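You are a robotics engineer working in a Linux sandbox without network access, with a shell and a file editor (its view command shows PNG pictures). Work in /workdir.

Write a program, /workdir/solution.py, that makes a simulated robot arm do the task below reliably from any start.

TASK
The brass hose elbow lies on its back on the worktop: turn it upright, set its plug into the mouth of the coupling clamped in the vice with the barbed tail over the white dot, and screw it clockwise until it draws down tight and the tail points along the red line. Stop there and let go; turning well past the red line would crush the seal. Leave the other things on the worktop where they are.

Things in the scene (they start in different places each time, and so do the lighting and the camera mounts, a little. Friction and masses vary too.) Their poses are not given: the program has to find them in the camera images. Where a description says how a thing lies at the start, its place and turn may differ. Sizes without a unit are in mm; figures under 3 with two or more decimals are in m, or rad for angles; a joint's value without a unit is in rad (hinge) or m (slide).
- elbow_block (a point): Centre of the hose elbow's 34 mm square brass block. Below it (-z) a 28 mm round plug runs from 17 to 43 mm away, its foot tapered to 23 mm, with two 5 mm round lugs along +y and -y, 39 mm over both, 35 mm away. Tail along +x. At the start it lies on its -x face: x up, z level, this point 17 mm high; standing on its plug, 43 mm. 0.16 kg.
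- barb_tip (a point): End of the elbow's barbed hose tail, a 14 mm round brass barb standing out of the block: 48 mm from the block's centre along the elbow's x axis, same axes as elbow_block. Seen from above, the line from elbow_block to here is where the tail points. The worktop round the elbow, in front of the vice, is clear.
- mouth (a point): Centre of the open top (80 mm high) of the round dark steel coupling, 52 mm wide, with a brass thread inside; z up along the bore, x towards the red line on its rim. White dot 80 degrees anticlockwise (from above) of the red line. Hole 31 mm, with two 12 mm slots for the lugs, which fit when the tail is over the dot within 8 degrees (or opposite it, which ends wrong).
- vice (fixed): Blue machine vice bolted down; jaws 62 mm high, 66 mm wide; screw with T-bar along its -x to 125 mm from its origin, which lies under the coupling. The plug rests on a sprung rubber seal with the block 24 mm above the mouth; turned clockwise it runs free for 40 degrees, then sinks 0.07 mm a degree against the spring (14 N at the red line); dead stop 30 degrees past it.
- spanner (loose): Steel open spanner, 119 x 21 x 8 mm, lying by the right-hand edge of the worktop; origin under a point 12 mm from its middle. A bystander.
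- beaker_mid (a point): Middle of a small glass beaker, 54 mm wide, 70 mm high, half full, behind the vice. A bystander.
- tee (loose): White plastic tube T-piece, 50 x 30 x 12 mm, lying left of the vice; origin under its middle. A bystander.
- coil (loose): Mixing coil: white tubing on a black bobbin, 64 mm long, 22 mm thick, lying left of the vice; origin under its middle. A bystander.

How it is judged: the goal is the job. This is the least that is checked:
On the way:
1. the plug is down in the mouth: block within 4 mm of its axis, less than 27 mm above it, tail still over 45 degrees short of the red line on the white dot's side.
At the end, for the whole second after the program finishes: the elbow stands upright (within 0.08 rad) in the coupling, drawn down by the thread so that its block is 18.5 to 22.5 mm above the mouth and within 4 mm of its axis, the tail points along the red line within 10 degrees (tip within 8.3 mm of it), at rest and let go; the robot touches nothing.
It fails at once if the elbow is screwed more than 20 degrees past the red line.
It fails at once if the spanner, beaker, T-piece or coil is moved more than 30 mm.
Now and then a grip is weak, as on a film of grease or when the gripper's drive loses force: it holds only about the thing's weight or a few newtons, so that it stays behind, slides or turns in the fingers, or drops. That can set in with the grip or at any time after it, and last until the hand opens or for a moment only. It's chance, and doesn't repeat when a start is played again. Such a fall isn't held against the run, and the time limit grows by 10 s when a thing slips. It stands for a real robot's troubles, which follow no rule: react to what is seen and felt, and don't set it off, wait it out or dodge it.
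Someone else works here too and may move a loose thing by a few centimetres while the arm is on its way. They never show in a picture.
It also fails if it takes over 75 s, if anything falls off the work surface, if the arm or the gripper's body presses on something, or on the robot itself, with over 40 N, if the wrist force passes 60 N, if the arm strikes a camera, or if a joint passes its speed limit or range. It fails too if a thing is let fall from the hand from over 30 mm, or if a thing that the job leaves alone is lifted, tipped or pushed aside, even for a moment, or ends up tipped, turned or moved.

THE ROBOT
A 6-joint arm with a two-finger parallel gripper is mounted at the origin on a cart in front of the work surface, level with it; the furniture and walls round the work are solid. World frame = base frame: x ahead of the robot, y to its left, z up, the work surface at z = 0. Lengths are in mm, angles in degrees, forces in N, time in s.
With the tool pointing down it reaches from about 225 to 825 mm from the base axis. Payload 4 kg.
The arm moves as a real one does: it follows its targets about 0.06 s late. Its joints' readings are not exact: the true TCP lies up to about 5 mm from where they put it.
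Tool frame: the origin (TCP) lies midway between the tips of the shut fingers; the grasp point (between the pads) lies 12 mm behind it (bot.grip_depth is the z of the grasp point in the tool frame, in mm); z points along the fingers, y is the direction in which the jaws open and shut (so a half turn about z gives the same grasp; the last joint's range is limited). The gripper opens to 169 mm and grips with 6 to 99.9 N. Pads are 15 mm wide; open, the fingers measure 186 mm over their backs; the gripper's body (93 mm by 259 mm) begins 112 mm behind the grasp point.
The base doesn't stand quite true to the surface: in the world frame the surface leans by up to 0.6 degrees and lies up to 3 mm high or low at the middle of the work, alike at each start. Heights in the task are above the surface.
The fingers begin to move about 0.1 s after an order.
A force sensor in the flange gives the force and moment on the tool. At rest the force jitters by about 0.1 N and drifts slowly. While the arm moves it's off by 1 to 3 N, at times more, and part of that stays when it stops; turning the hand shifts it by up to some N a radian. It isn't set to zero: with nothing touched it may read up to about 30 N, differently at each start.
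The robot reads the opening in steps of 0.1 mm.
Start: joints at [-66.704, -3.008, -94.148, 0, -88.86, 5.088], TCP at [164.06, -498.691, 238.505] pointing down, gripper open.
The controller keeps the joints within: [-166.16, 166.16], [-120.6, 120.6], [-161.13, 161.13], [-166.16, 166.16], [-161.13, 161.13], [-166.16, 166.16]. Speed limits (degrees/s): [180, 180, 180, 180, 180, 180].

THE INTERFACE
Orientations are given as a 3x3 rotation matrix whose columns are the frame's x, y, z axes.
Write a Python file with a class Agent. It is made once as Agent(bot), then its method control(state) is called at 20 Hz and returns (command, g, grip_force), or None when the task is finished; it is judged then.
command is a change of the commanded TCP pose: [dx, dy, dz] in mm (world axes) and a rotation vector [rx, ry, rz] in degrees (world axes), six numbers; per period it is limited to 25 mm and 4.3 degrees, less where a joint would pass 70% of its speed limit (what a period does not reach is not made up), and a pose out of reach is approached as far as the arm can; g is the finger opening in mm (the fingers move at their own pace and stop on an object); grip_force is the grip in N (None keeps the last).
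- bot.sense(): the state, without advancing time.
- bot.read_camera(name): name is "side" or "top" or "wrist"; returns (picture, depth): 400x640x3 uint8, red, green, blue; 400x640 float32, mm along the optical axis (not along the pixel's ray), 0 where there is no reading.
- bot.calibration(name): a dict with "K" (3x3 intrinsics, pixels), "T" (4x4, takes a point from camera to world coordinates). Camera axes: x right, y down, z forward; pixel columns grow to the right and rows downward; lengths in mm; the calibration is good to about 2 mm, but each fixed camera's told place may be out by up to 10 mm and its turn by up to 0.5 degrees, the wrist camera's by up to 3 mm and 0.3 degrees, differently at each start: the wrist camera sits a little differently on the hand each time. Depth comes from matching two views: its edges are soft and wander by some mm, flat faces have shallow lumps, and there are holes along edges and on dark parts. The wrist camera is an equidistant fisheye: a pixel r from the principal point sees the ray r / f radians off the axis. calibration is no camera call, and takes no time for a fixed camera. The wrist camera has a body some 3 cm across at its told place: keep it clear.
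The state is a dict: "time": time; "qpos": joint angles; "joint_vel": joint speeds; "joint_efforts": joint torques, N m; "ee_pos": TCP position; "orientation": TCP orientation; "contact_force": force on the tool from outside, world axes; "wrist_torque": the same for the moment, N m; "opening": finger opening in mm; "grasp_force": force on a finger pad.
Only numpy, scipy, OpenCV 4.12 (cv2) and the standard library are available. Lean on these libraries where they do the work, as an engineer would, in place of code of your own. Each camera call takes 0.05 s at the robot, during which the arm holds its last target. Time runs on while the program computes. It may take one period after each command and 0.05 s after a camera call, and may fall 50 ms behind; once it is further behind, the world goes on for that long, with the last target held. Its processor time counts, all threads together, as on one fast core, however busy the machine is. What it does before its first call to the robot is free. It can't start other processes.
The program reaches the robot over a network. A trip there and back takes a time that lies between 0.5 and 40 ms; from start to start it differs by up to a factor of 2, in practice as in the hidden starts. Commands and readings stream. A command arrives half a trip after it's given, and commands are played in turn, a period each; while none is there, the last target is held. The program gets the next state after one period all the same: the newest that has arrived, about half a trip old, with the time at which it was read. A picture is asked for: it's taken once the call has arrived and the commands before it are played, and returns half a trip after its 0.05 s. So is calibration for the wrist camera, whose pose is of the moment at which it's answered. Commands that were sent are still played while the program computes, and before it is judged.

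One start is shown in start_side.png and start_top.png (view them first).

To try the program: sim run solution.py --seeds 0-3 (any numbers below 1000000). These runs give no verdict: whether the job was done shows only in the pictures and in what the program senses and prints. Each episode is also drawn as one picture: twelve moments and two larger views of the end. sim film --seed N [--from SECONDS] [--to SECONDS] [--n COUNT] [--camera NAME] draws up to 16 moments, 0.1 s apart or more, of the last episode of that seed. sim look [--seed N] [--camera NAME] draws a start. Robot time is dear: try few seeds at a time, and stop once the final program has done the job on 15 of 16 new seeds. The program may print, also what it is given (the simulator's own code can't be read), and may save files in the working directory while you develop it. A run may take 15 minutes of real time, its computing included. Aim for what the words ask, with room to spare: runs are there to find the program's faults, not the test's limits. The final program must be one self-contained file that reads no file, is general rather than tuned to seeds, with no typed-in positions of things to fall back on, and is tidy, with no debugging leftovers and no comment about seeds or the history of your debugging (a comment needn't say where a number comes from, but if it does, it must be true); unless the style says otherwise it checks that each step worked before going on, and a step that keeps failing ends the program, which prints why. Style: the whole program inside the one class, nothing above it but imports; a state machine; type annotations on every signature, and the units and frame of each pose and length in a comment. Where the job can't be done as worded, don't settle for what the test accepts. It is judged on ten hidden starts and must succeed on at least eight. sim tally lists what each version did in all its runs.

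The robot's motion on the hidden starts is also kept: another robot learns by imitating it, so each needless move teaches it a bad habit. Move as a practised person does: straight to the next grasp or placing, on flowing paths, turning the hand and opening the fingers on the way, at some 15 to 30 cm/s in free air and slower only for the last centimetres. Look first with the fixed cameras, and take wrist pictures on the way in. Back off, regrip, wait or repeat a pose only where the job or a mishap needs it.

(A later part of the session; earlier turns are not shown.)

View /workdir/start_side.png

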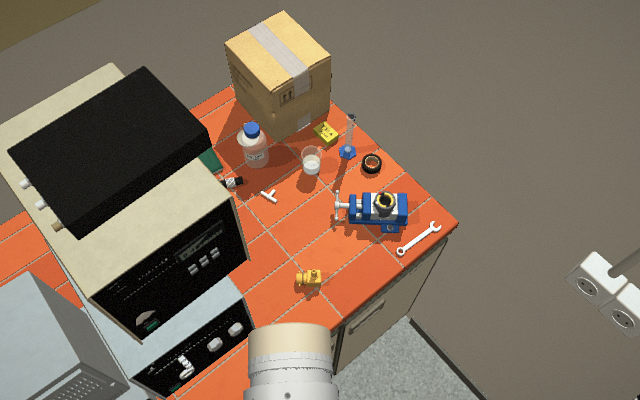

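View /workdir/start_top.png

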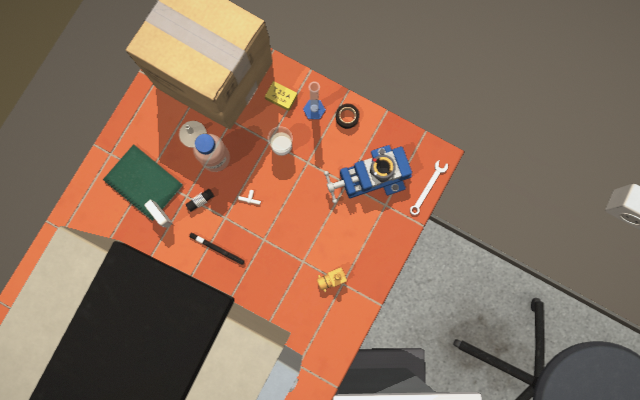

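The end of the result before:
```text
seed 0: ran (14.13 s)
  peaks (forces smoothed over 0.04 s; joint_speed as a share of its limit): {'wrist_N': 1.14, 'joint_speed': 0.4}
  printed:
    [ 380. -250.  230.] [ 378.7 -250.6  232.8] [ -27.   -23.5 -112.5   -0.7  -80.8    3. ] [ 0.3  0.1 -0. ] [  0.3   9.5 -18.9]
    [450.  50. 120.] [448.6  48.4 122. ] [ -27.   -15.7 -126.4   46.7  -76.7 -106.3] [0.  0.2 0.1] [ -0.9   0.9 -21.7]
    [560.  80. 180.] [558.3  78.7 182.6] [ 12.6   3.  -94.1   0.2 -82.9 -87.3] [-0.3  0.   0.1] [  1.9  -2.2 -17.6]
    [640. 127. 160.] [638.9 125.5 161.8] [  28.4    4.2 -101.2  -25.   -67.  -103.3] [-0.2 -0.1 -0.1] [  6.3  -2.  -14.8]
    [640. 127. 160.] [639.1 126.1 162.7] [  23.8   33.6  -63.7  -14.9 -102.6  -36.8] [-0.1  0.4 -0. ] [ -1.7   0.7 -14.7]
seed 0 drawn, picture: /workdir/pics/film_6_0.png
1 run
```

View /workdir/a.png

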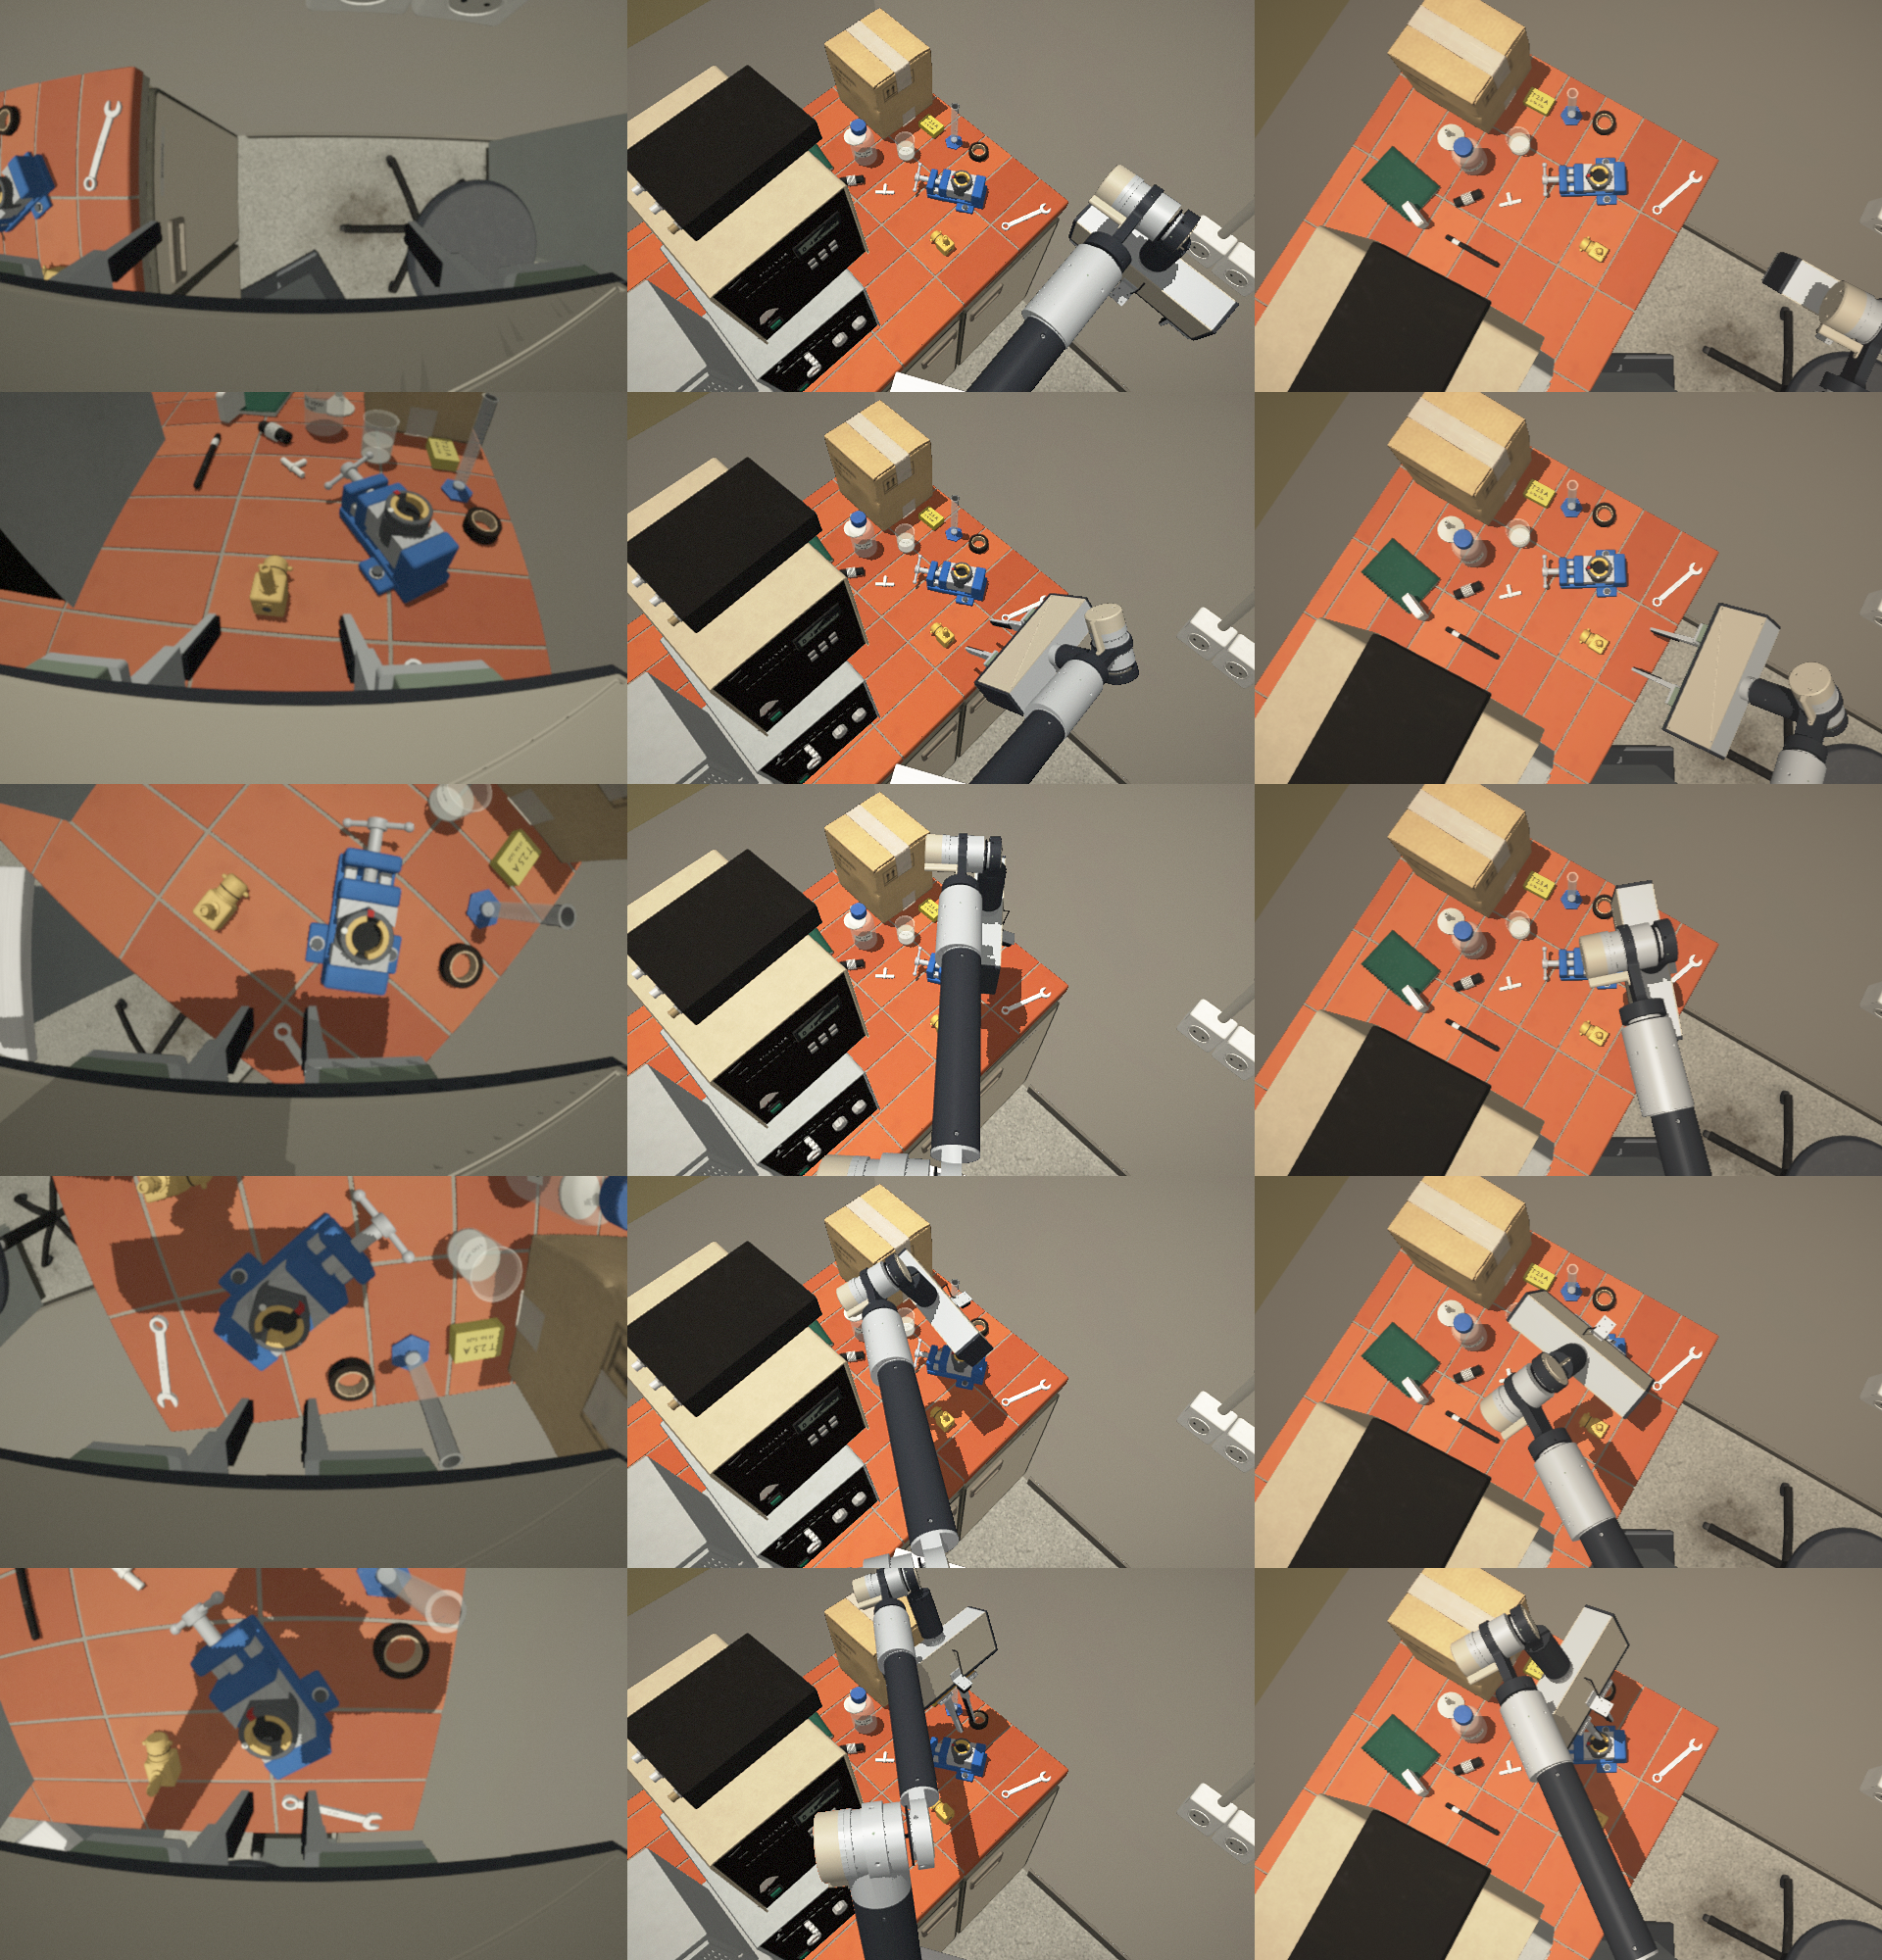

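```bash
cd /workdir; cat > kin.py <<'E'
import pickle,numpy as np
from scipy.spatial.transform import Rotation as Ro
from scipy.optimize import least_squares
np.set_printoptions(precision=2,suppress=True,linewidth=150)
l,pics=pickle.load(open('data/kin.pkl','rb'))
Q=np.array([s['qpos'] for s in l]);P=np.array([s['ee_pos'] for s in l]);R=np.array([s['orientation'] for s in l])
import itertools
ax='zyyzyz'
def rots(q,sg):
    out=[];M=np.eye(3)[None]
    for i in range(6):
        M=M@Ro.from_euler(ax[i],sg[i]*q[:,i:i+1],degrees=True).as_matrix();out.append(M)
    return out
best=[]
for sg in itertools.product([1,-1],repeat=6):
    M=rots(Q,sg)[-1];E=M.transpose(0,2,1)@R
    best.append((E.std(0).sum(),sg,E.mean(0)))
best.sort(key=lambda b:b[0]);print(best[0],best[1][0])
M=rots(Q,best[0][1])
cols={'z0':np.tile([0,0,1.],(len(Q),1))}
for i,k in[(0,0),(0,1),(1,0),(1,2),(2,0),(2,2),(3,0),(3,1),(4,0),(4,2),(5,0),(5,1)]: cols[(i,k)]=M[i][:,:,k]
A=np.stack([c.ravel() for c in cols.values()],1);x=np.linalg.lstsq(A,P.ravel(),rcond=None)[0]
print(dict(zip(cols,x.round(2))),np.abs(A@x-P.ravel()).max())
for p in pics:
    s=p['st'];T=p['wrist'][1]['T'];print(s['orientation'].T@(T[:3,3]-s['ee_pos']),(s['orientation'].T@T[:3,:3]).round(3).ravel())
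print(np.diff([s['time'] for s in l])[:60])
E
python3 kin.py
```

```text
(np.float64(1.5263066598474427e-15), (1, 1, -1, 1, -1, 1), array([[-1., -0., -0.],
       [ 0., -1., -0.],
       [-0., -0.,  1.]])) 1.0712969576392473
{'z0': np.float64(234.23), (0, 0): np.float64(-0.0), (0, 1): np.float64(6.11), (1, 0): np.float64(-0.0), (1, 2): np.float64(406.9), (2, 0): np.float64(-0.0), (2, 2): np.float64(544.38), (3, 0): np.float64(0.0), (3, 1): np.float64(-52.65), (4, 0): np.float64(-0.0), (4, 2): np.float64(391.23), (5, 0): np.float64(0.0), (5, 1): np.float64(0.0)} 7.105427357601002e-13
[  75.15   24.84 -224.02] [ 0.   -0.97 -0.22  1.    0.    0.   -0.   -0.22  0.97]
[  75.23   24.53 -224.23] [ 0.   -0.97 -0.22  1.    0.    0.   -0.   -0.22  0.97]
[  74.73   24.41 -223.99] [ 0.   -0.97 -0.22  1.    0.    0.   -0.   -0.22  0.97]
[  74.61   24.12 -223.94] [ 0.   -0.97 -0.22  1.    0.    0.   -0.   -0.22  0.97]
[  75.25   24.33 -223.97] [ 0.   -0.97 -0.22  1.    0.    0.   -0.   -0.22  0.97]
[0.04 0.05 0.05 0.05 0.05 0.05 0.05 0.05 0.05 0.05 0.05 0.05 0.05 0.05 0.05 0.05 0.05 0.05 0.05 0.05 0.05 0.05 0.05 0.05 0.05 0.05 0.05 0.05 0.05
 0.05 0.05 0.05 0.05 0.05 0.05 0.05 0.05 0.05 0.05 0.05 0.05 0.05 0.05 0.05 0.05 0.27 0.05 0.05 0.05 0.05 0.05 0.05 0.05 0.05 0.05 0.05 0.05 0.05
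 0.05 0.05]
```

```bash
cd /workdir; cat > lib.py <<'E'
import pickle,numpy as np,cv2
from scipy.spatial.transform import Rotation as Ro
np.set_printoptions(precision=2,suppress=True,linewidth=170)
def cloud(d,c,fish=False):
    K,T=c['K'],c['T'];v,u=np.mgrid[:400,:640]
    x,y=(u-K[0,2])/K[0,0],(v-K[1,2])/K[1,1]
    if fish:
        r=np.hypot(x,y);k=np.tan(r)/r;x,y=x*k,y*k
    p=np.stack([x*d,y*d,d],-1)
    return p@T[:3,:3].T+T[:3,3]
OFF=np.array([[0,6.11,234.23],[0,0,406.9],[0,0,544.38],[0,-52.65,0],[0,0,391.23],[0,0,0]])
def fk(q):
    M=np.eye(3);p=np.zeros(3);F=[]
    for a,s,x,o in zip('zyyzyz',(1,1,-1,1,-1,1),q,OFF):
        M=M@Ro.from_euler(a,s*x,degrees=True).as_matrix();F.append((M,p));p=p+M@o
    F.append((M@np.diag([-1,-1,1.]),p));return F
E
cat > arm.py <<'E'
from lib import *
l,pics=pickle.load(open('data/kin.pkl','rb'))
def plot(P,C,ij,lim):
    I=np.full((600,600,3),(80,0,80),'u1');(a0,b0)=lim
    u=(P[:,ij[0]]-a0).astype(int);v=(599-(P[:,ij[1]]-b0)).astype(int);ok=(u>=0)&(u<600)&(v>=0)&(v<600)
    for g in range(-1000,1000,50):
        cv2.line(I,(g-a0,0),(g-a0,599),(0,120,0));cv2.putText(I,str(g),(g-a0,12),0,.35,(0,255,255))
        cv2.line(I,(0,599-g+b0),(599,599-g+b0),(0,120,0));cv2.putText(I,str(g),(0,599-g+b0),0,.35,(0,255,255))
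    I[v[ok],u[ok]]=C[ok][:,::-1];return I
out=[]
for link,lims in[(6,[(-300,-500),(-300,-500),(-300,-300)]),(3,[(-300,-400),(-300,-400),(-300,-300)]),(1,[(-300,-50),(-300,-50),(-300,-300)])]:
    PP=[];CC=[]
    for p in pics:
        M,o=fk(p['st']['qpos'])[link]
        for n in ['side','top']+(['wrist'] if link==6 else []):
            (im,d),c=p[n];ok=(d>0)&(cv2.dilate(d,np.ones((3,3)))-cv2.erode(d,np.ones((3,3)))<25)
            W=cloud(d,c,n=='wrist')[ok];col=im[ok];L=(W-o)@M
            k=(W[:,2]>110)&(np.hypot(L[:,0],L[:,1])<(170 if link!=3 else 130))
            PP.append(L[k]);CC.append(col[k])
    PP=np.vstack(PP);CC=np.vstack(CC)
    if link==6: k=PP[:,2]>-300;PP,CC=PP[k],CC[k]
    out.append(np.hstack([plot(PP,CC,ij,lm) for ij,lm in zip([(0,2),(1,2),(0,1)],lims)]))
cv2.imwrite('a.png',np.vstack(out))
(im,d),c=pics[0]['wrist'];W=cloud(d,c,True)[d>0]
for n in ['side','top']:
  (im,d),c=pics[2][n];W=cloud(d,c)[d>0];n_=np.array([.855,-.518]);a=W[:,:2]@n_;b=W[:,:2]@[.518,.855]
  k=(W[:,2]>100)&(W[:,1]<0)&(a>600);A=np.c_[W[k][:,1:],np.ones(k.sum())]
  print('wall',np.percentile(a[k],[5,50,95]))
  k=(W[:,1]<-300)&(a<645)&(a>500)&(W[:,2]>0);print(n,[np.percentile(x[k],[1,10,50,90,99]) for x in (a,b,W[:,2])])
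E
python3 arm.py
```

View /workdir/a.png

```text
wall [636.54 658.99 664.28]
side [array([613.17, 615.93, 621.15, 642.01, 644.6 ]), array([-190.08, -165.47,  -98.89,  -47.61,  -32.46]), array([172.39, 218.21, 271.17, 290.5 , 405.59])]
wall [664.07 668.79 673.09]
top [array([628.26, 629.3 , 633.07, 641.86, 644.83]), array([-78.  , -60.28, -36.12, -29.7 , -27.61]), array([198.21, 222.83, 260.07, 288.49, 293.55])]
```

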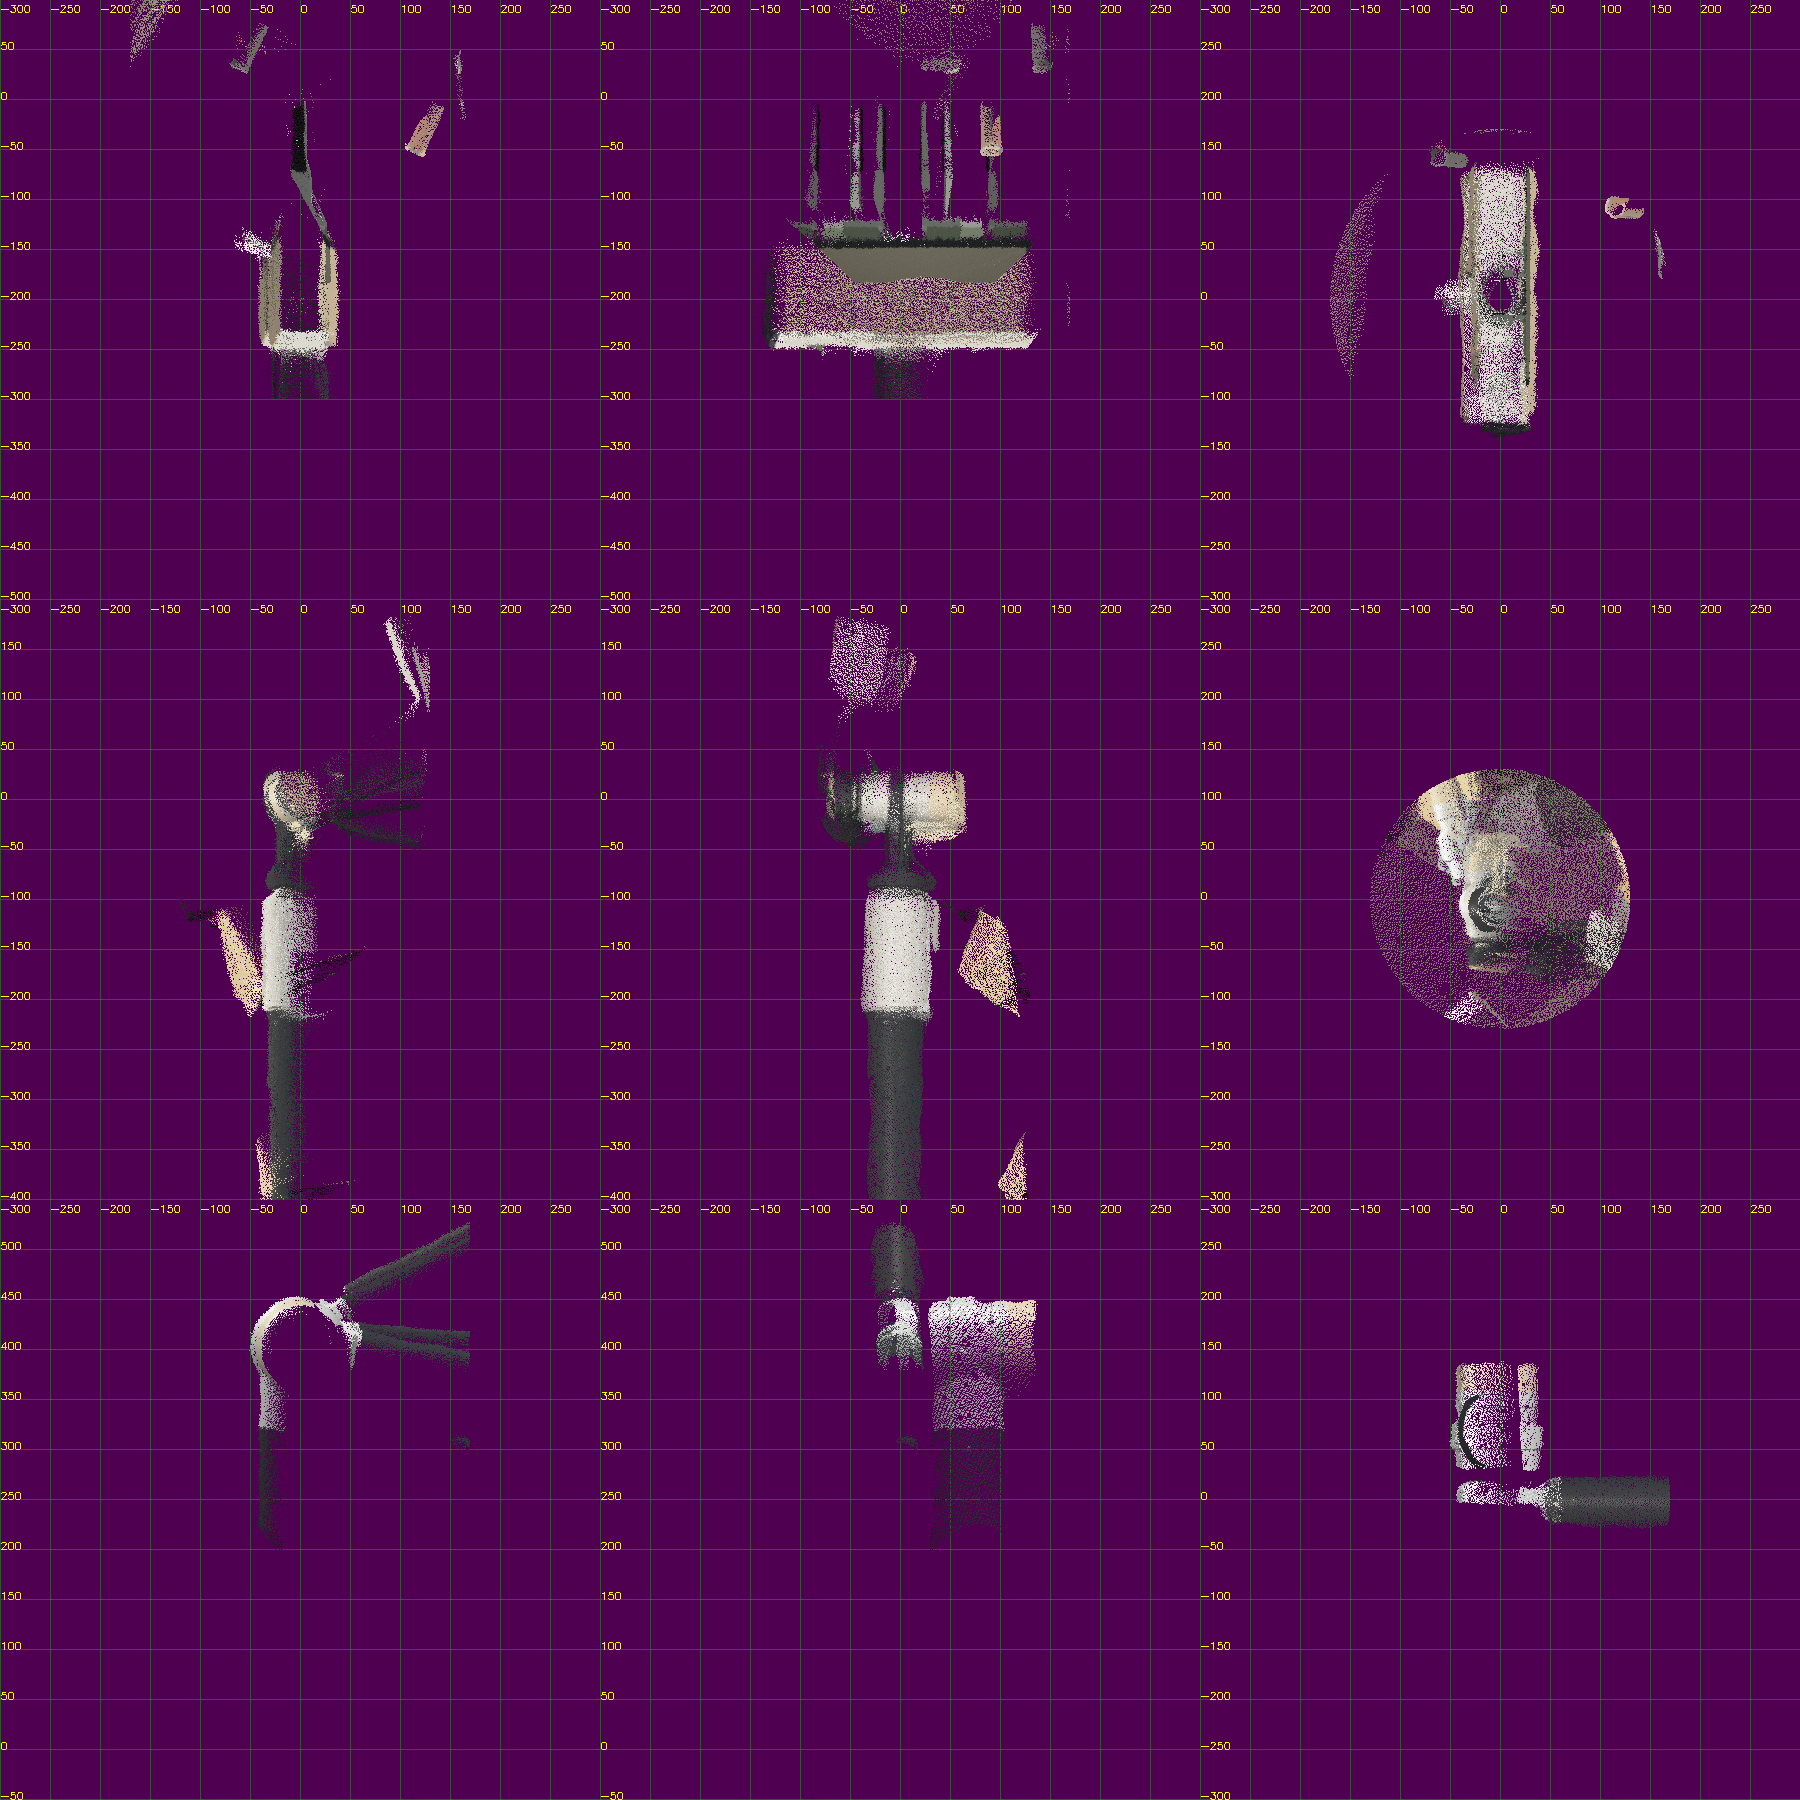

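```bash
cd /workdir; cat > clear.py <<'E'
from lib import *
from scipy.spatial import cKDTree
from scipy.optimize import least_squares
def Rz(a): return Ro.from_euler('z',a,degrees=True).as_matrix()
def Ry(a): return Ro.from_euler('y',a,degrees=True).as_matrix()
def tool(az,t): return Rz(az)@Ry(-t)@np.diag([1.,-1,-1])
def ik(p,R,q=np.array([0,0,-100,0,-85,-90.])):
    def f(q):
        M,o=fk(q)[6];return np.r_[o-p,300*Ro.from_matrix(M@R.T).as_rotvec()]
    r=least_squares(f,q);return r.x,r.cost
D=pickle.load(open('data/p0.pkl','rb'));O=[]
for n in ['side','top']:
    (im,d),c=D[n];ok=(d>0)&(cv2.dilate(d,np.ones((3,3)))-cv2.erode(d,np.ones((3,3)))<25)
    W=cloud(d,c)[ok];O.append(W[(W[:,2]>90)&(np.hypot(W[:,0],W[:,1])>290)])
O=np.vstack(O)[::3]
E=O[(O[:,2]>250)&(O[:,0]<470)&(O[:,1]>200)][::4]
O=np.vstack([O]+[E-[0,0,h] for h in range(20,400,20)]);tree=cKDTree(O)
S=[(6,[0,y,z],38) for y in np.linspace(-105,105,7) for z in(-155,-215)]+[(6,[75,25,-224],22),(6,[-40,0,-140],25)]+[(6,[0,0,z],28) for z in(-270,-320,-360)]
S+=[(3,[0,y,0],42) for y in(-50,0,40)]+[(3,[0,0,-z],35) for z in range(50,520,40)]+[(1,[0,y,407],52) for y in(0,50,105)]+[(1,[0,68,z],40) for z in range(100,400,40)]
def clr(q):
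    F=fk(q);C=np.array([F[l][1]+F[l][0]@c for l,c,r in S]);d=tree.query(C)[0]-[s[2] for s in S];i=d.argmin();return int(d[i]),S[i][0]
print('pick')
for e in [(515,10),(482,75),(390,130),(490,130)]:
  for az in (50,75,100):
    print(e,az,[(a,clr(ik(np.r_[e,17],tool(az,a))[0])) for a in(40,45,50,55,60,65)],ik(np.r_[e,17],tool(az,55))[0].round())
print('ins')
for m in [(560,160),(570,100),(640,90),(650,160)]:
  for az in (35,95,140,175):
    r=[ik(np.r_[m,100],tool(az,a-90)) for a in(40,45,50,55,60,65)]
    print(m,az,[(a,clr(x[0]),int(x[1])) for a,x in zip((40,45,50,55,60,65),r)],r[3][0].round())
E
python3 clear.py
```

```text
pick
(515, 10) 50 [(40, (108, 6)), (45, (110, 6)), (50, (111, 6)), (55, (111, 6)), (60, (111, 6)), (65, (112, 6))] [ -35.    2. -130.   65.  -64. -125.]
(515, 10) 75 [(40, (57, 6)), (45, (54, 6)), (50, (49, 6)), (55, (41, 3)), (60, (17, 3)), (65, (-2, 3))] [ -32.   19. -111.   53.  -80. -131.]
(515, 10) 100 [(40, (14, 3)), (45, (-9, 3)), (50, (-29, 3)), (55, (-38, 3)), (60, (-37, 3)), (65, (-37, 3))] [ -25.   32.  -92.   42.  -94. -138.]
(482, 75) 50 [(40, (145, 6)), (45, (152, 6)), (50, (158, 6)), (55, (162, 6)), (60, (165, 6)), (65, (169, 6))] [ -29.   -7. -139.   68.  -60. -122.]
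(482, 75) 75 [(40, (115, 6)), (45, (112, 6)), (50, (109, 6)), (55, (107, 6)), (60, (89, 3)), (65, (68, 3))] [ -28.   12. -120.   56.  -76. -131.]
(482, 75) 100 [(40, (80, 3)), (45, (54, 3)), (50, (32, 3)), (55, (12, 3)), (60, (-2, 3)), (65, (-18, 3))] [ -21.   26. -101.   45.  -89. -137.]
(390, 130) 50 [(40, (70, 6)), (45, (78, 6)), (50, (85, 6)), (55, (92, 6)), (60, (98, 6)), (65, (103, 6))] [ -28.  -31. -155.   65.  -62. -113.]
(390, 130) 75 [(40, (132, 6)), (45, (141, 6)), (50, (149, 6)), (55, (157, 6)), (60, (164, 6)), (65, (162, 3))] [ -27.   -2. -135.   56.  -75. -131.]
(390, 130) 100 [(40, (186, 6)), (45, (161, 3)), (50, (138, 3)), (55, (116, 3)), (60, (99, 3)), (65, (83, 3))] [ -19.   14. -117.   46.  -85. -139.]
(490, 130) 50 [(40, (93, 6)), (45, (99, 6)), (50, (104, 6)), (55, (110, 6)), (60, (115, 6)), (65, (119, 6))] [ -20.  -10. -141.   72.  -54. -118.]
(490, 130) 75 [(40, (139, 6)), (45, (133, 6)), (50, (129, 6)), (55, (125, 6)), (60, (123, 6)), (65, (117, 3))] [ -21.    9. -122.   59.  -72. -128.]
(490, 130) 100 [(40, (105, 3)), (45, (81, 3)), (50, (58, 3)), (55, (37, 3)), (60, (17, 3)), (65, (1, 3))] [ -16.   24. -103.   48.  -86. -134.]
ins
(560, 160) 35 [(40, (-29, 1), 0), (45, (-14, 1), 0), (50, (6, 1), 0), (55, (24, 1), 0), (60, (50, 1), 0), (65, (56, 3), 0)] [  25.   41.  -63.   -6. -111.  -11.]
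(560, 160) 95 [(40, (-34, 3), 0), (45, (-34, 3), 0), (50, (-33, 3), 0), (55, (-28, 3), 0), (60, (-22, 3), 0), (65, (-13, 3), 0)] [ 39.  22. -91. -28. -88. -50.]
(560, 160) 140 [(40, (-40, 3), 0), (45, (-37, 3), 0), (50, (-39, 3), 0), (55, (-40, 3), 0), (60, (-40, 3), 0), (65, (-38, 3), 0)] [  42.   -1. -118.  -39.  -63.  -79.]
(560, 160) 175 [(40, (7, 6), 0), (45, (-1, 3), 0), (50, (5, 3), 0), (55, (-16, 3), 0), (60, (-34, 3), 0), (65, (-10, 3), 0)] [  34.  -18. -133.  -33.  -42. -121.]
(570, 100) 35 [(40, (-16, 1), 0), (45, (1, 1), 0), (50, (19, 1), 0), (55, (36, 1), 0), (60, (47, 6), 0), (65, (54, 6), 0)] [  20.   39.  -65.   -9. -109.  -15.]
(570, 100) 95 [(40, (-33, 3), 0), (45, (-27, 3), 0), (50, (-15, 3), 0), (55, (-10, 3), 0), (60, (5, 3), 0), (65, (24, 3), 0)] [ 34.  19. -96. -30. -85. -53.]
(570, 100) 140 [(40, (-39, 3), 0), (45, (-40, 3), 0), (50, (-38, 3), 0), (55, (-40, 3), 0), (60, (-16, 3), 0), (65, (-1, 3), 0)] [  36.   -5. -122.  -40.  -60.  -84.]
(570, 100) 175 [(40, (47, 3), 0), (45, (34, 3), 0), (50, (37, 3), 0), (55, (18, 3), 0), (60, (16, 3), 0), (65, (33, 3), 0)] [  25.  -21. -134.  -28.  -39. -132.]
(640, 90) 35 [(40, (-35, 6), 0), (45, (-34, 6), 0), (50, (-28, 6), 0), (55, (-23, 6), 0), (60, (-12, 6), 0), (65, (-7, 6), 0)] [  18.   50.  -49.  -11. -114.  -19.]
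(640, 90) 95 [(40, (-12, 3), 0), (45, (-4, 3), 0), (50, (5, 3), 0), (55, (18, 3), 0), (60, (32, 3), 0), (65, (45, 3), 0)] [ 30.  26. -86. -31. -85. -57.]
(640, 90) 140 [(40, (-32, 3), 0), (45, (-25, 3), 0), (50, (-16, 3), 0), (55, (4, 3), 0), (60, (31, 3), 0), (65, (49, 3), 0)] [  30.    3. -114.  -40.  -57.  -89.]
(640, 90) 175 [(40, (66, 3), 0), (45, (47, 3), 0), (50, (36, 3), 0), (55, (46, 3), 0), (60, (70, 3), 0), (65, (94, 3), 0)] [  20.  -10. -126.  -25.  -35. -138.]
(650, 160) 35 [(40, (-40, 1), 29), (45, (-46, 1), 0), (50, (-42, 1), 0), (55, (-23, 1), 0), (60, (-4, 1), 0), (65, (16, 1), 0)] [  22.   56.  -39.   -8. -119.  -15.]
(650, 160) 95 [(40, (-28, 3), 0), (45, (-25, 3), 0), (50, (-22, 3), 0), (55, (-8, 3), 0), (60, (1, 3), 0), (65, (13, 3), 0)] [ 34.  32. -78. -30. -89. -55.]
(650, 160) 140 [(40, (-37, 3), 0), (45, (-37, 3), 0), (50, (-39, 3), 0), (55, (-21, 3), 0), (60, (-4, 3), 0), (65, (12, 3), 0)] [  36.    9. -108.  -40.  -60.  -85.]
(650, 160) 175 [(40, (18, 3), 0), (45, (-5, 3), 0), (50, (-6, 3), 0), (55, (16, 3), 0), (60, (25, 3), 0), (65, (47, 3), 0)] [  28.   -5. -122.  -31.  -37. -127.]
```

```bash
cd /workdir; cat > z.py <<'E'
from lib import *
l,pics=pickle.load(open('data/kin.pkl','rb'))
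r1=[];r2=[];r3=[]
for k,(u,v) in [(1,(276,200)),(2,(228,120)),(4,(165,200)),(2,(373,155)),(3,(284,150)),(4,(272,170))]:
    (im,d),c=pics[k]['wrist'];W=cloud(d,c,True);s=np.s_[v-40:v+40,u-40:u+40]
    r1.append(cv2.resize(im[s][...,::-1],None,fx=4,fy=4,interpolation=cv2.INTER_CUBIC))
    h=cv2.applyColorMap(np.clip((W[s][...,2]+10)*2.5,0,255).astype('u1'),cv2.COLORMAP_TURBO);h[d[s]==0]=0
    r2.append(cv2.resize(h,None,fx=4,fy=4,interpolation=0))
    H=cv2.cvtColor(im,cv2.COLOR_RGB2HSV);m=(H[...,0]>=15)&(H[...,0]<40)&(H[...,1]>90)
    r3.append(cv2.resize(np.dstack([m[s]*255]*3).astype('u1'),None,fx=4,fy=4,interpolation=0))
    o=(H[...,0]<13)&(H[...,1]>130)&(d>0);o=cv2.erode(o.astype('u1'),np.ones((5,5)))>0;P=W[o];P=P[abs(P[:,2])<15]
    A=np.c_[P[:,:2]-[520,120],np.ones(len(P))];x=np.linalg.lstsq(A,P[:,2],rcond=None)[0];print(np.degrees(x[:2]),x[2],(A@x-P[:,2]).std(),np.median(H[o],0),np.median(H[s][m[s]],0))
cv2.imwrite('a.png',np.vstack([np.hstack(r) for r in(r1,r2,r3)]))
for f in open('looks.txt'):
    H=cv2.cvtColor(cv2.imread(f.strip()),cv2.COLOR_BGR2HSV)[200:300,300:400].reshape(-1,3)
    o=H[(H[:,0]<14)&(H[:,1]>110)];b=H[(H[:,0]>15)&(H[:,0]<45)&(H[:,1]>110)]
    print(np.percentile(o[:,0],[5,50,95]),np.median(o,0),np.percentile(b[:,0],[5,50,95]),np.percentile(b[:,1],[5,50,95]))
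E
python3 z.py
```

View /workdir/a.png

```text
[-0.22  0.01] 1.4544844664597454 0.870033294744036 [  9. 151. 163.] [ 21. 126. 150.]
[-0.69 -0.42] 1.5537850593538851 0.8774507029135007 [ 10. 147. 178.] [ 21. 119. 193.]
[-0.79 -0.31] 4.296798403479486 0.898148531576222 [ 10. 145. 187.] [ 21. 123. 146.]
[-0.69 -0.42] 1.5537850593538851 0.8774507029135007 [ 10. 147. 178.] [ 21. 113. 201.]
[-0.58 -0.65] 2.0539226548176517 0.9027556852120991 [  9. 146. 181.] [ 20. 124. 122.]
[-0.79 -0.31] 4.296798403479486 0.898148531576222 [ 10. 145. 187.] [ 21. 122. 128.]
[ 9. 10. 12.] [ 10. 162. 234.] [18. 24. 30.] [124. 142. 156.]
[ 9. 11. 13.] [ 11. 160. 237.] [18. 27. 31.] [113. 135. 158.]
[ 8.  9. 11.] [  9. 160. 220.] [17. 22. 28.] [124. 137. 149.]
[ 8.  9. 10.] [  9.  168.  219.5] [18. 25. 30.] [118. 136. 153.]
[ 9. 11. 13.] [ 11. 163. 237.] [17. 25. 29.] [126.2 142.  161. ]
[ 8. 10. 12.] [ 10. 163. 240.] [18. 22. 28.] [125. 143. 154.]
[ 8.  9. 10.] [  9. 165. 230.] [16. 22. 27.] [123. 144. 156.]
[8. 8. 9.] [  8. 165. 222.] [17. 19. 22.] [143. 149. 153.]
[ 8. 10. 11.] [ 10. 160. 239.] [17. 22. 29.] [113. 136. 151.]
[ 8.  9. 10.] [  9. 163. 226.] [17. 21. 27.] [125. 143. 151.]
[8. 9. 9.] [  9. 168. 223.] [17. 20. 25.] [134. 149. 156.]
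[10. 11. 13.] [ 11. 156. 238.] [16. 24. 30.] [112. 136. 155.]
[ 9. 10. 12.] [ 10. 162. 240.] [18. 26. 31.] [113. 133. 154.]
[8. 8. 9.] [  8. 173. 221.] [16. 21. 27.] [136. 149. 161.]
[8. 9. 9.] [  9. 169. 219.] [17. 20. 24.] [139. 152. 158.]
[ 8.  9. 10.] [  9. 167. 224.] [17. 20. 27.] [130. 146. 155.]
[8. 8. 9.] [  8. 160. 189.] [16. 17. 18.] [137. 145. 153.]
[ 8.  9. 10.] [  9. 163. 228.] [16. 22. 27.] [124. 139. 151.]
[ 8. 10. 12.] [ 10. 162. 237.] [18. 27. 30.] [117. 134. 157.]
[7. 8. 9.] [  8. 172. 193.] [16. 18. 19.] [150.6 157.  159. ]
[ 9. 11. 13.] [ 11. 157. 228.] [17. 24. 30.] [118. 135. 152.]
[ 8.  8. 10.] [  8. 163. 226.] [16. 20. 25.] [129.25 145.   150.  ]
[ 8.  9. 10.] [  9. 164. 220.] [17. 20. 26.] [130. 144. 151.]
[ 8.  9. 10.] [  9. 167. 225.] [18. 20. 25.] [140. 150. 157.]
```

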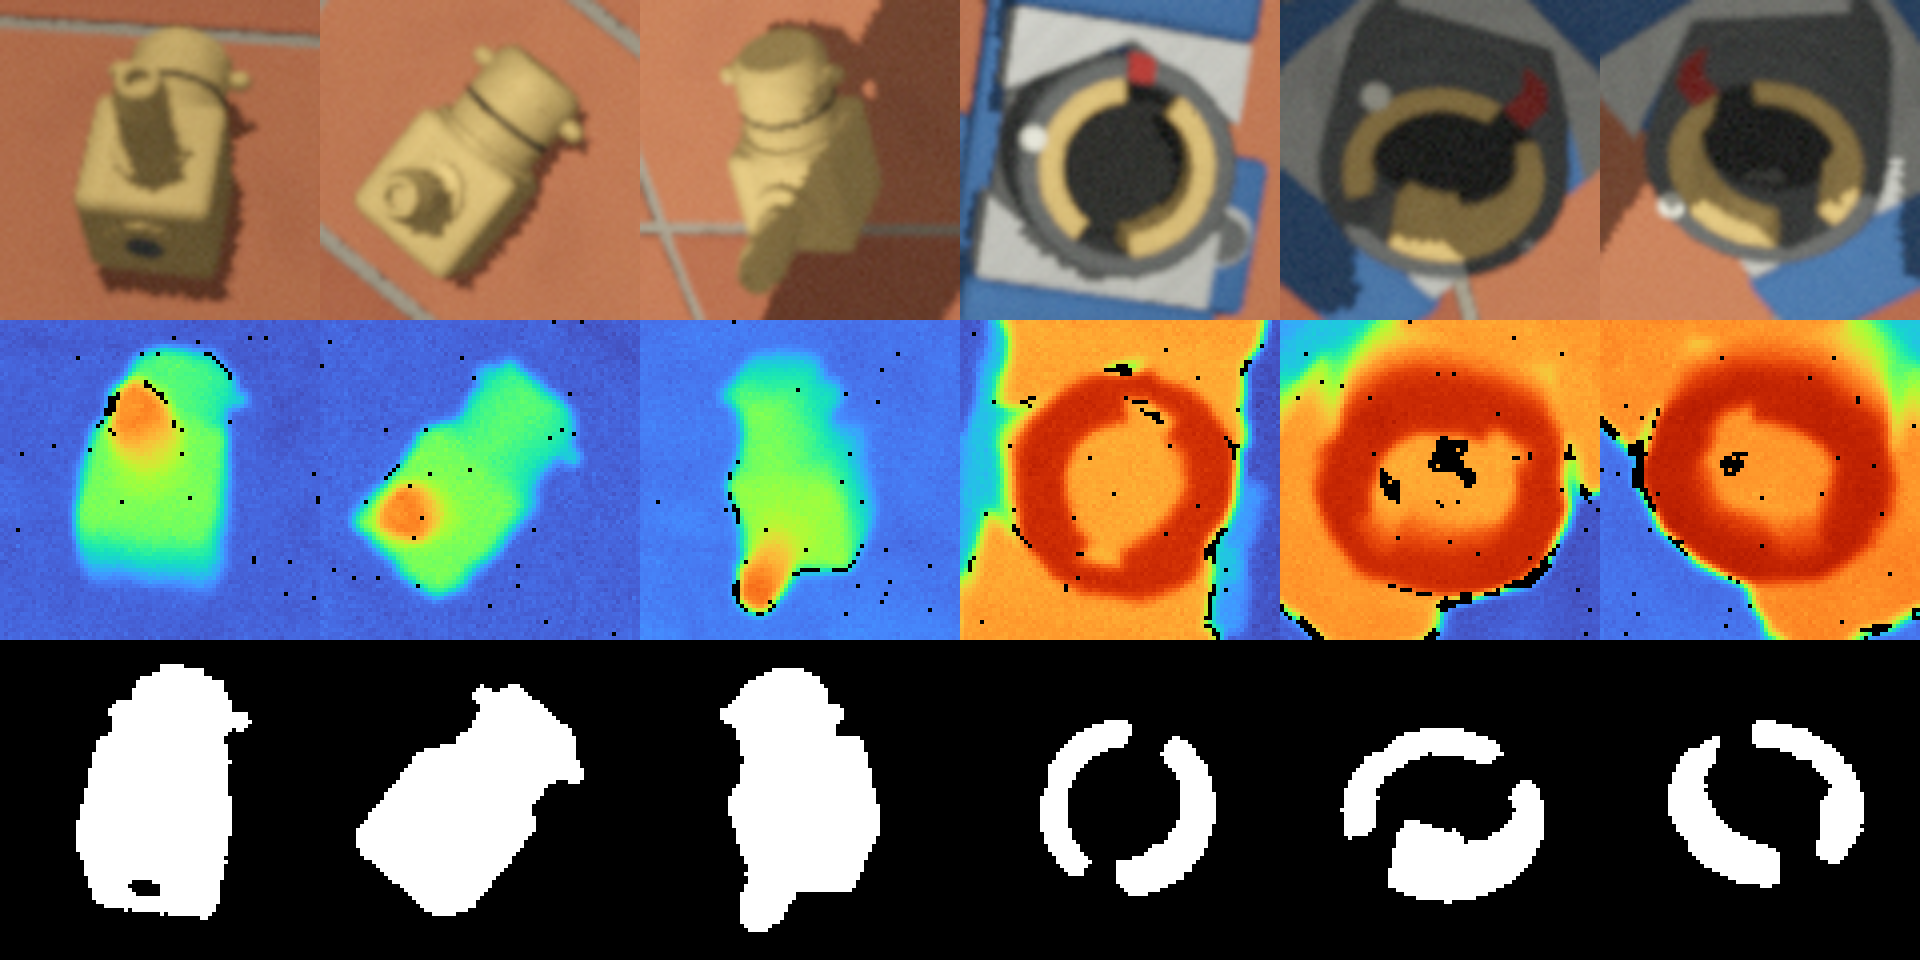

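```bash
cd /workdir; python3 - <<'E'
from lib import *
l,pics=pickle.load(open('data/kin.pkl','rb'))
for s in l[:8]+l[36:52]+l[92:104]: print(round(s['time'],3),s['ee_pos'],s['orientation'].T@s['contact_force'],s['wrist_torque'],s['opening'],abs(s['joint_vel']).max().round(2))
print([round(s['opening']) for s in l[44:70]])
E
```

```text
0.0 [ 165.22 -497.83  235.88] [-8.05 -8.36 17.35] [ 0.35 -0.02  0.1 ] 169.12999999999997 0.07
0.042 [ 165.24 -497.81  235.87] [-7.78 -8.35 17.33] [0.34 0.   0.1 ] 169.12999999999997 0.25
0.092 [ 165.55 -497.71  235.87] [-7.85 -7.57 17.52] [0.33 0.04 0.09] 169.12999999999997 1.32
0.142 [ 166.42 -497.01  236.21] [-7.21 -7.81 17.18] [0.23 0.02 0.1 ] 168.99999999999997 3.85
0.192 [ 167.79 -495.16  236.55] [-8.35 -7.24 17.28] [0.29 0.04 0.07] 168.99999999999997 6.42
0.242 [ 169.89 -492.59  236.83] [-7.82 -7.13 17.84] [0.28 0.07 0.1 ] 168.99999999999997 8.72
0.292 [ 172.69 -489.22  237.09] [-6.85 -7.49 17.76] [0.29 0.06 0.09] 168.99999999999997 10.7
0.342 [ 176.07 -485.14  237.31] [-8.64 -7.21 17.07] [0.3  0.06 0.1 ] 168.99999999999997 12.35
1.792 [ 368.41 -259.99  233.04] [-8.47 -8.98 17.85] [0.48 0.42 0.14] 168.99999999999997 15.42
1.842 [ 371.91 -256.34  232.96] [-7.37 -9.   17.8 ] [0.45 0.43 0.14] 168.99999999999997 12.6
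1.892 [ 374.72 -253.54  232.9 ] [-6.68 -9.6  17.6 ] [0.45 0.42 0.13] 168.99999999999997 9.73
1.942 [ 376.83 -251.48  232.81] [-6.71 -9.52 17.95] [0.47 0.42 0.12] 168.99999999999997 6.75
1.992 [ 378.22 -250.22  232.73] [-7.34 -9.62 17.69] [0.47 0.43 0.13] 168.99999999999997 3.72
2.042 [ 378.84 -249.81  232.68] [-7.45 -9.1  18.05] [0.45 0.45 0.14] 168.99999999999997 0.95
2.092 [ 378.9  -249.96  232.7 ] [-7.62 -8.38 18.03] [0.41 0.49 0.11] 168.99999999999997 0.58
2.142 [ 378.86 -250.21  232.75] [-7.82 -8.71 17.91] [0.42 0.49 0.12] 168.99999999999997 0.35
2.192 [ 378.78 -250.39  232.76] [-7.88 -8.46 18.05] [0.42 0.47 0.11] 168.99999999999997 0.46
2.242 [ 378.73 -250.61  232.78] [-7.79 -8.47 17.76] [0.42 0.48 0.12] 168.99999999999997 0.55
2.508 [ 378.33 -251.42  232.8 ] [-8.21 -8.51 17.9 ] [0.44 0.5  0.11] 168.99999999999997 0.3
2.558 [ 378.44 -251.47  232.67] [-7.26 -8.7  17.41] [0.41 0.44 0.13] 168.99999999999997 1.53
2.608 [ 378.4  -251.23  232.22] [-7.06 -7.73 17.73] [0.33 0.49 0.09] 166.14 2.95
2.658 [ 378.77 -249.78  231.61] [-7.02 -8.19 17.44] [0.35 0.47 0.11] 157.04 12.63
2.708 [ 379.3  -247.47  230.72] [-7.54 -8.19 18.07] [0.35 0.49 0.1 ] 145.59999999999997 16.27
2.758 [ 380.01 -244.57  229.7 ] [-6.99 -9.06 18.26] [0.34 0.49 0.1 ] 133.38 18.86
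4.808 [445.77  39.22 121.05] [-14.8   -1.04  16.  ] [-1.56  0.62  0.03] 79.94999999999999 19.33
4.858 [446.36  41.84 120.09] [-15.1   -0.44  16.32] [-1.63  0.63  0.01] 79.94999999999999 14.75
4.908 [446.88  44.19 119.78] [-14.43  -0.55  16.5 ] [-1.61  0.61  0.02] 79.94999999999999 10.3
4.958 [447.42  46.06 119.97] [-14.45  -1.18  16.39] [-1.62  0.59  0.03] 79.94999999999999 5.76
5.008 [447.83  47.25 120.39] [-14.79  -0.83  16.22] [-1.63  0.58  0.02] 79.94999999999999 2.07
5.058 [448.11  47.92 120.9 ] [-14.91  -1.01  16.09] [-1.61  0.59  0.02] 79.94999999999999 1.0
5.108 [448.32  48.2  121.36] [-14.93  -1.53  15.69] [-1.63  0.6   0.02] 79.94999999999999 0.66
5.158 [448.5   48.35 121.73] [-15.35  -1.63  15.77] [-1.63  0.59  0.03] 79.94999999999999 0.51
5.208 [448.6   48.42 121.97] [-15.01  -1.27  15.63] [-1.63  0.6   0.03] 79.94999999999999 0.4
5.475 [448.82  48.79 122.45] [-15.24  -1.54  15.54] [-1.67  0.62  0.03] 79.94999999999999 0.56
5.525 [449.04  49.15 122.69] [-15.9   -1.46  15.14] [-1.73  0.65  0.04] 79.94999999999999 2.39
5.575 [449.49  49.88 123.28] [-14.97  -1.56  15.87] [-1.65  0.62  0.02] 77.08999999999999 5.58
[169, 169, 169, 169, 166, 157, 146, 133, 121, 108, 96, 86, 82, 81, 80, 80, 80, 80, 80, 80, 80, 80, 80, 80, 80, 80]
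```

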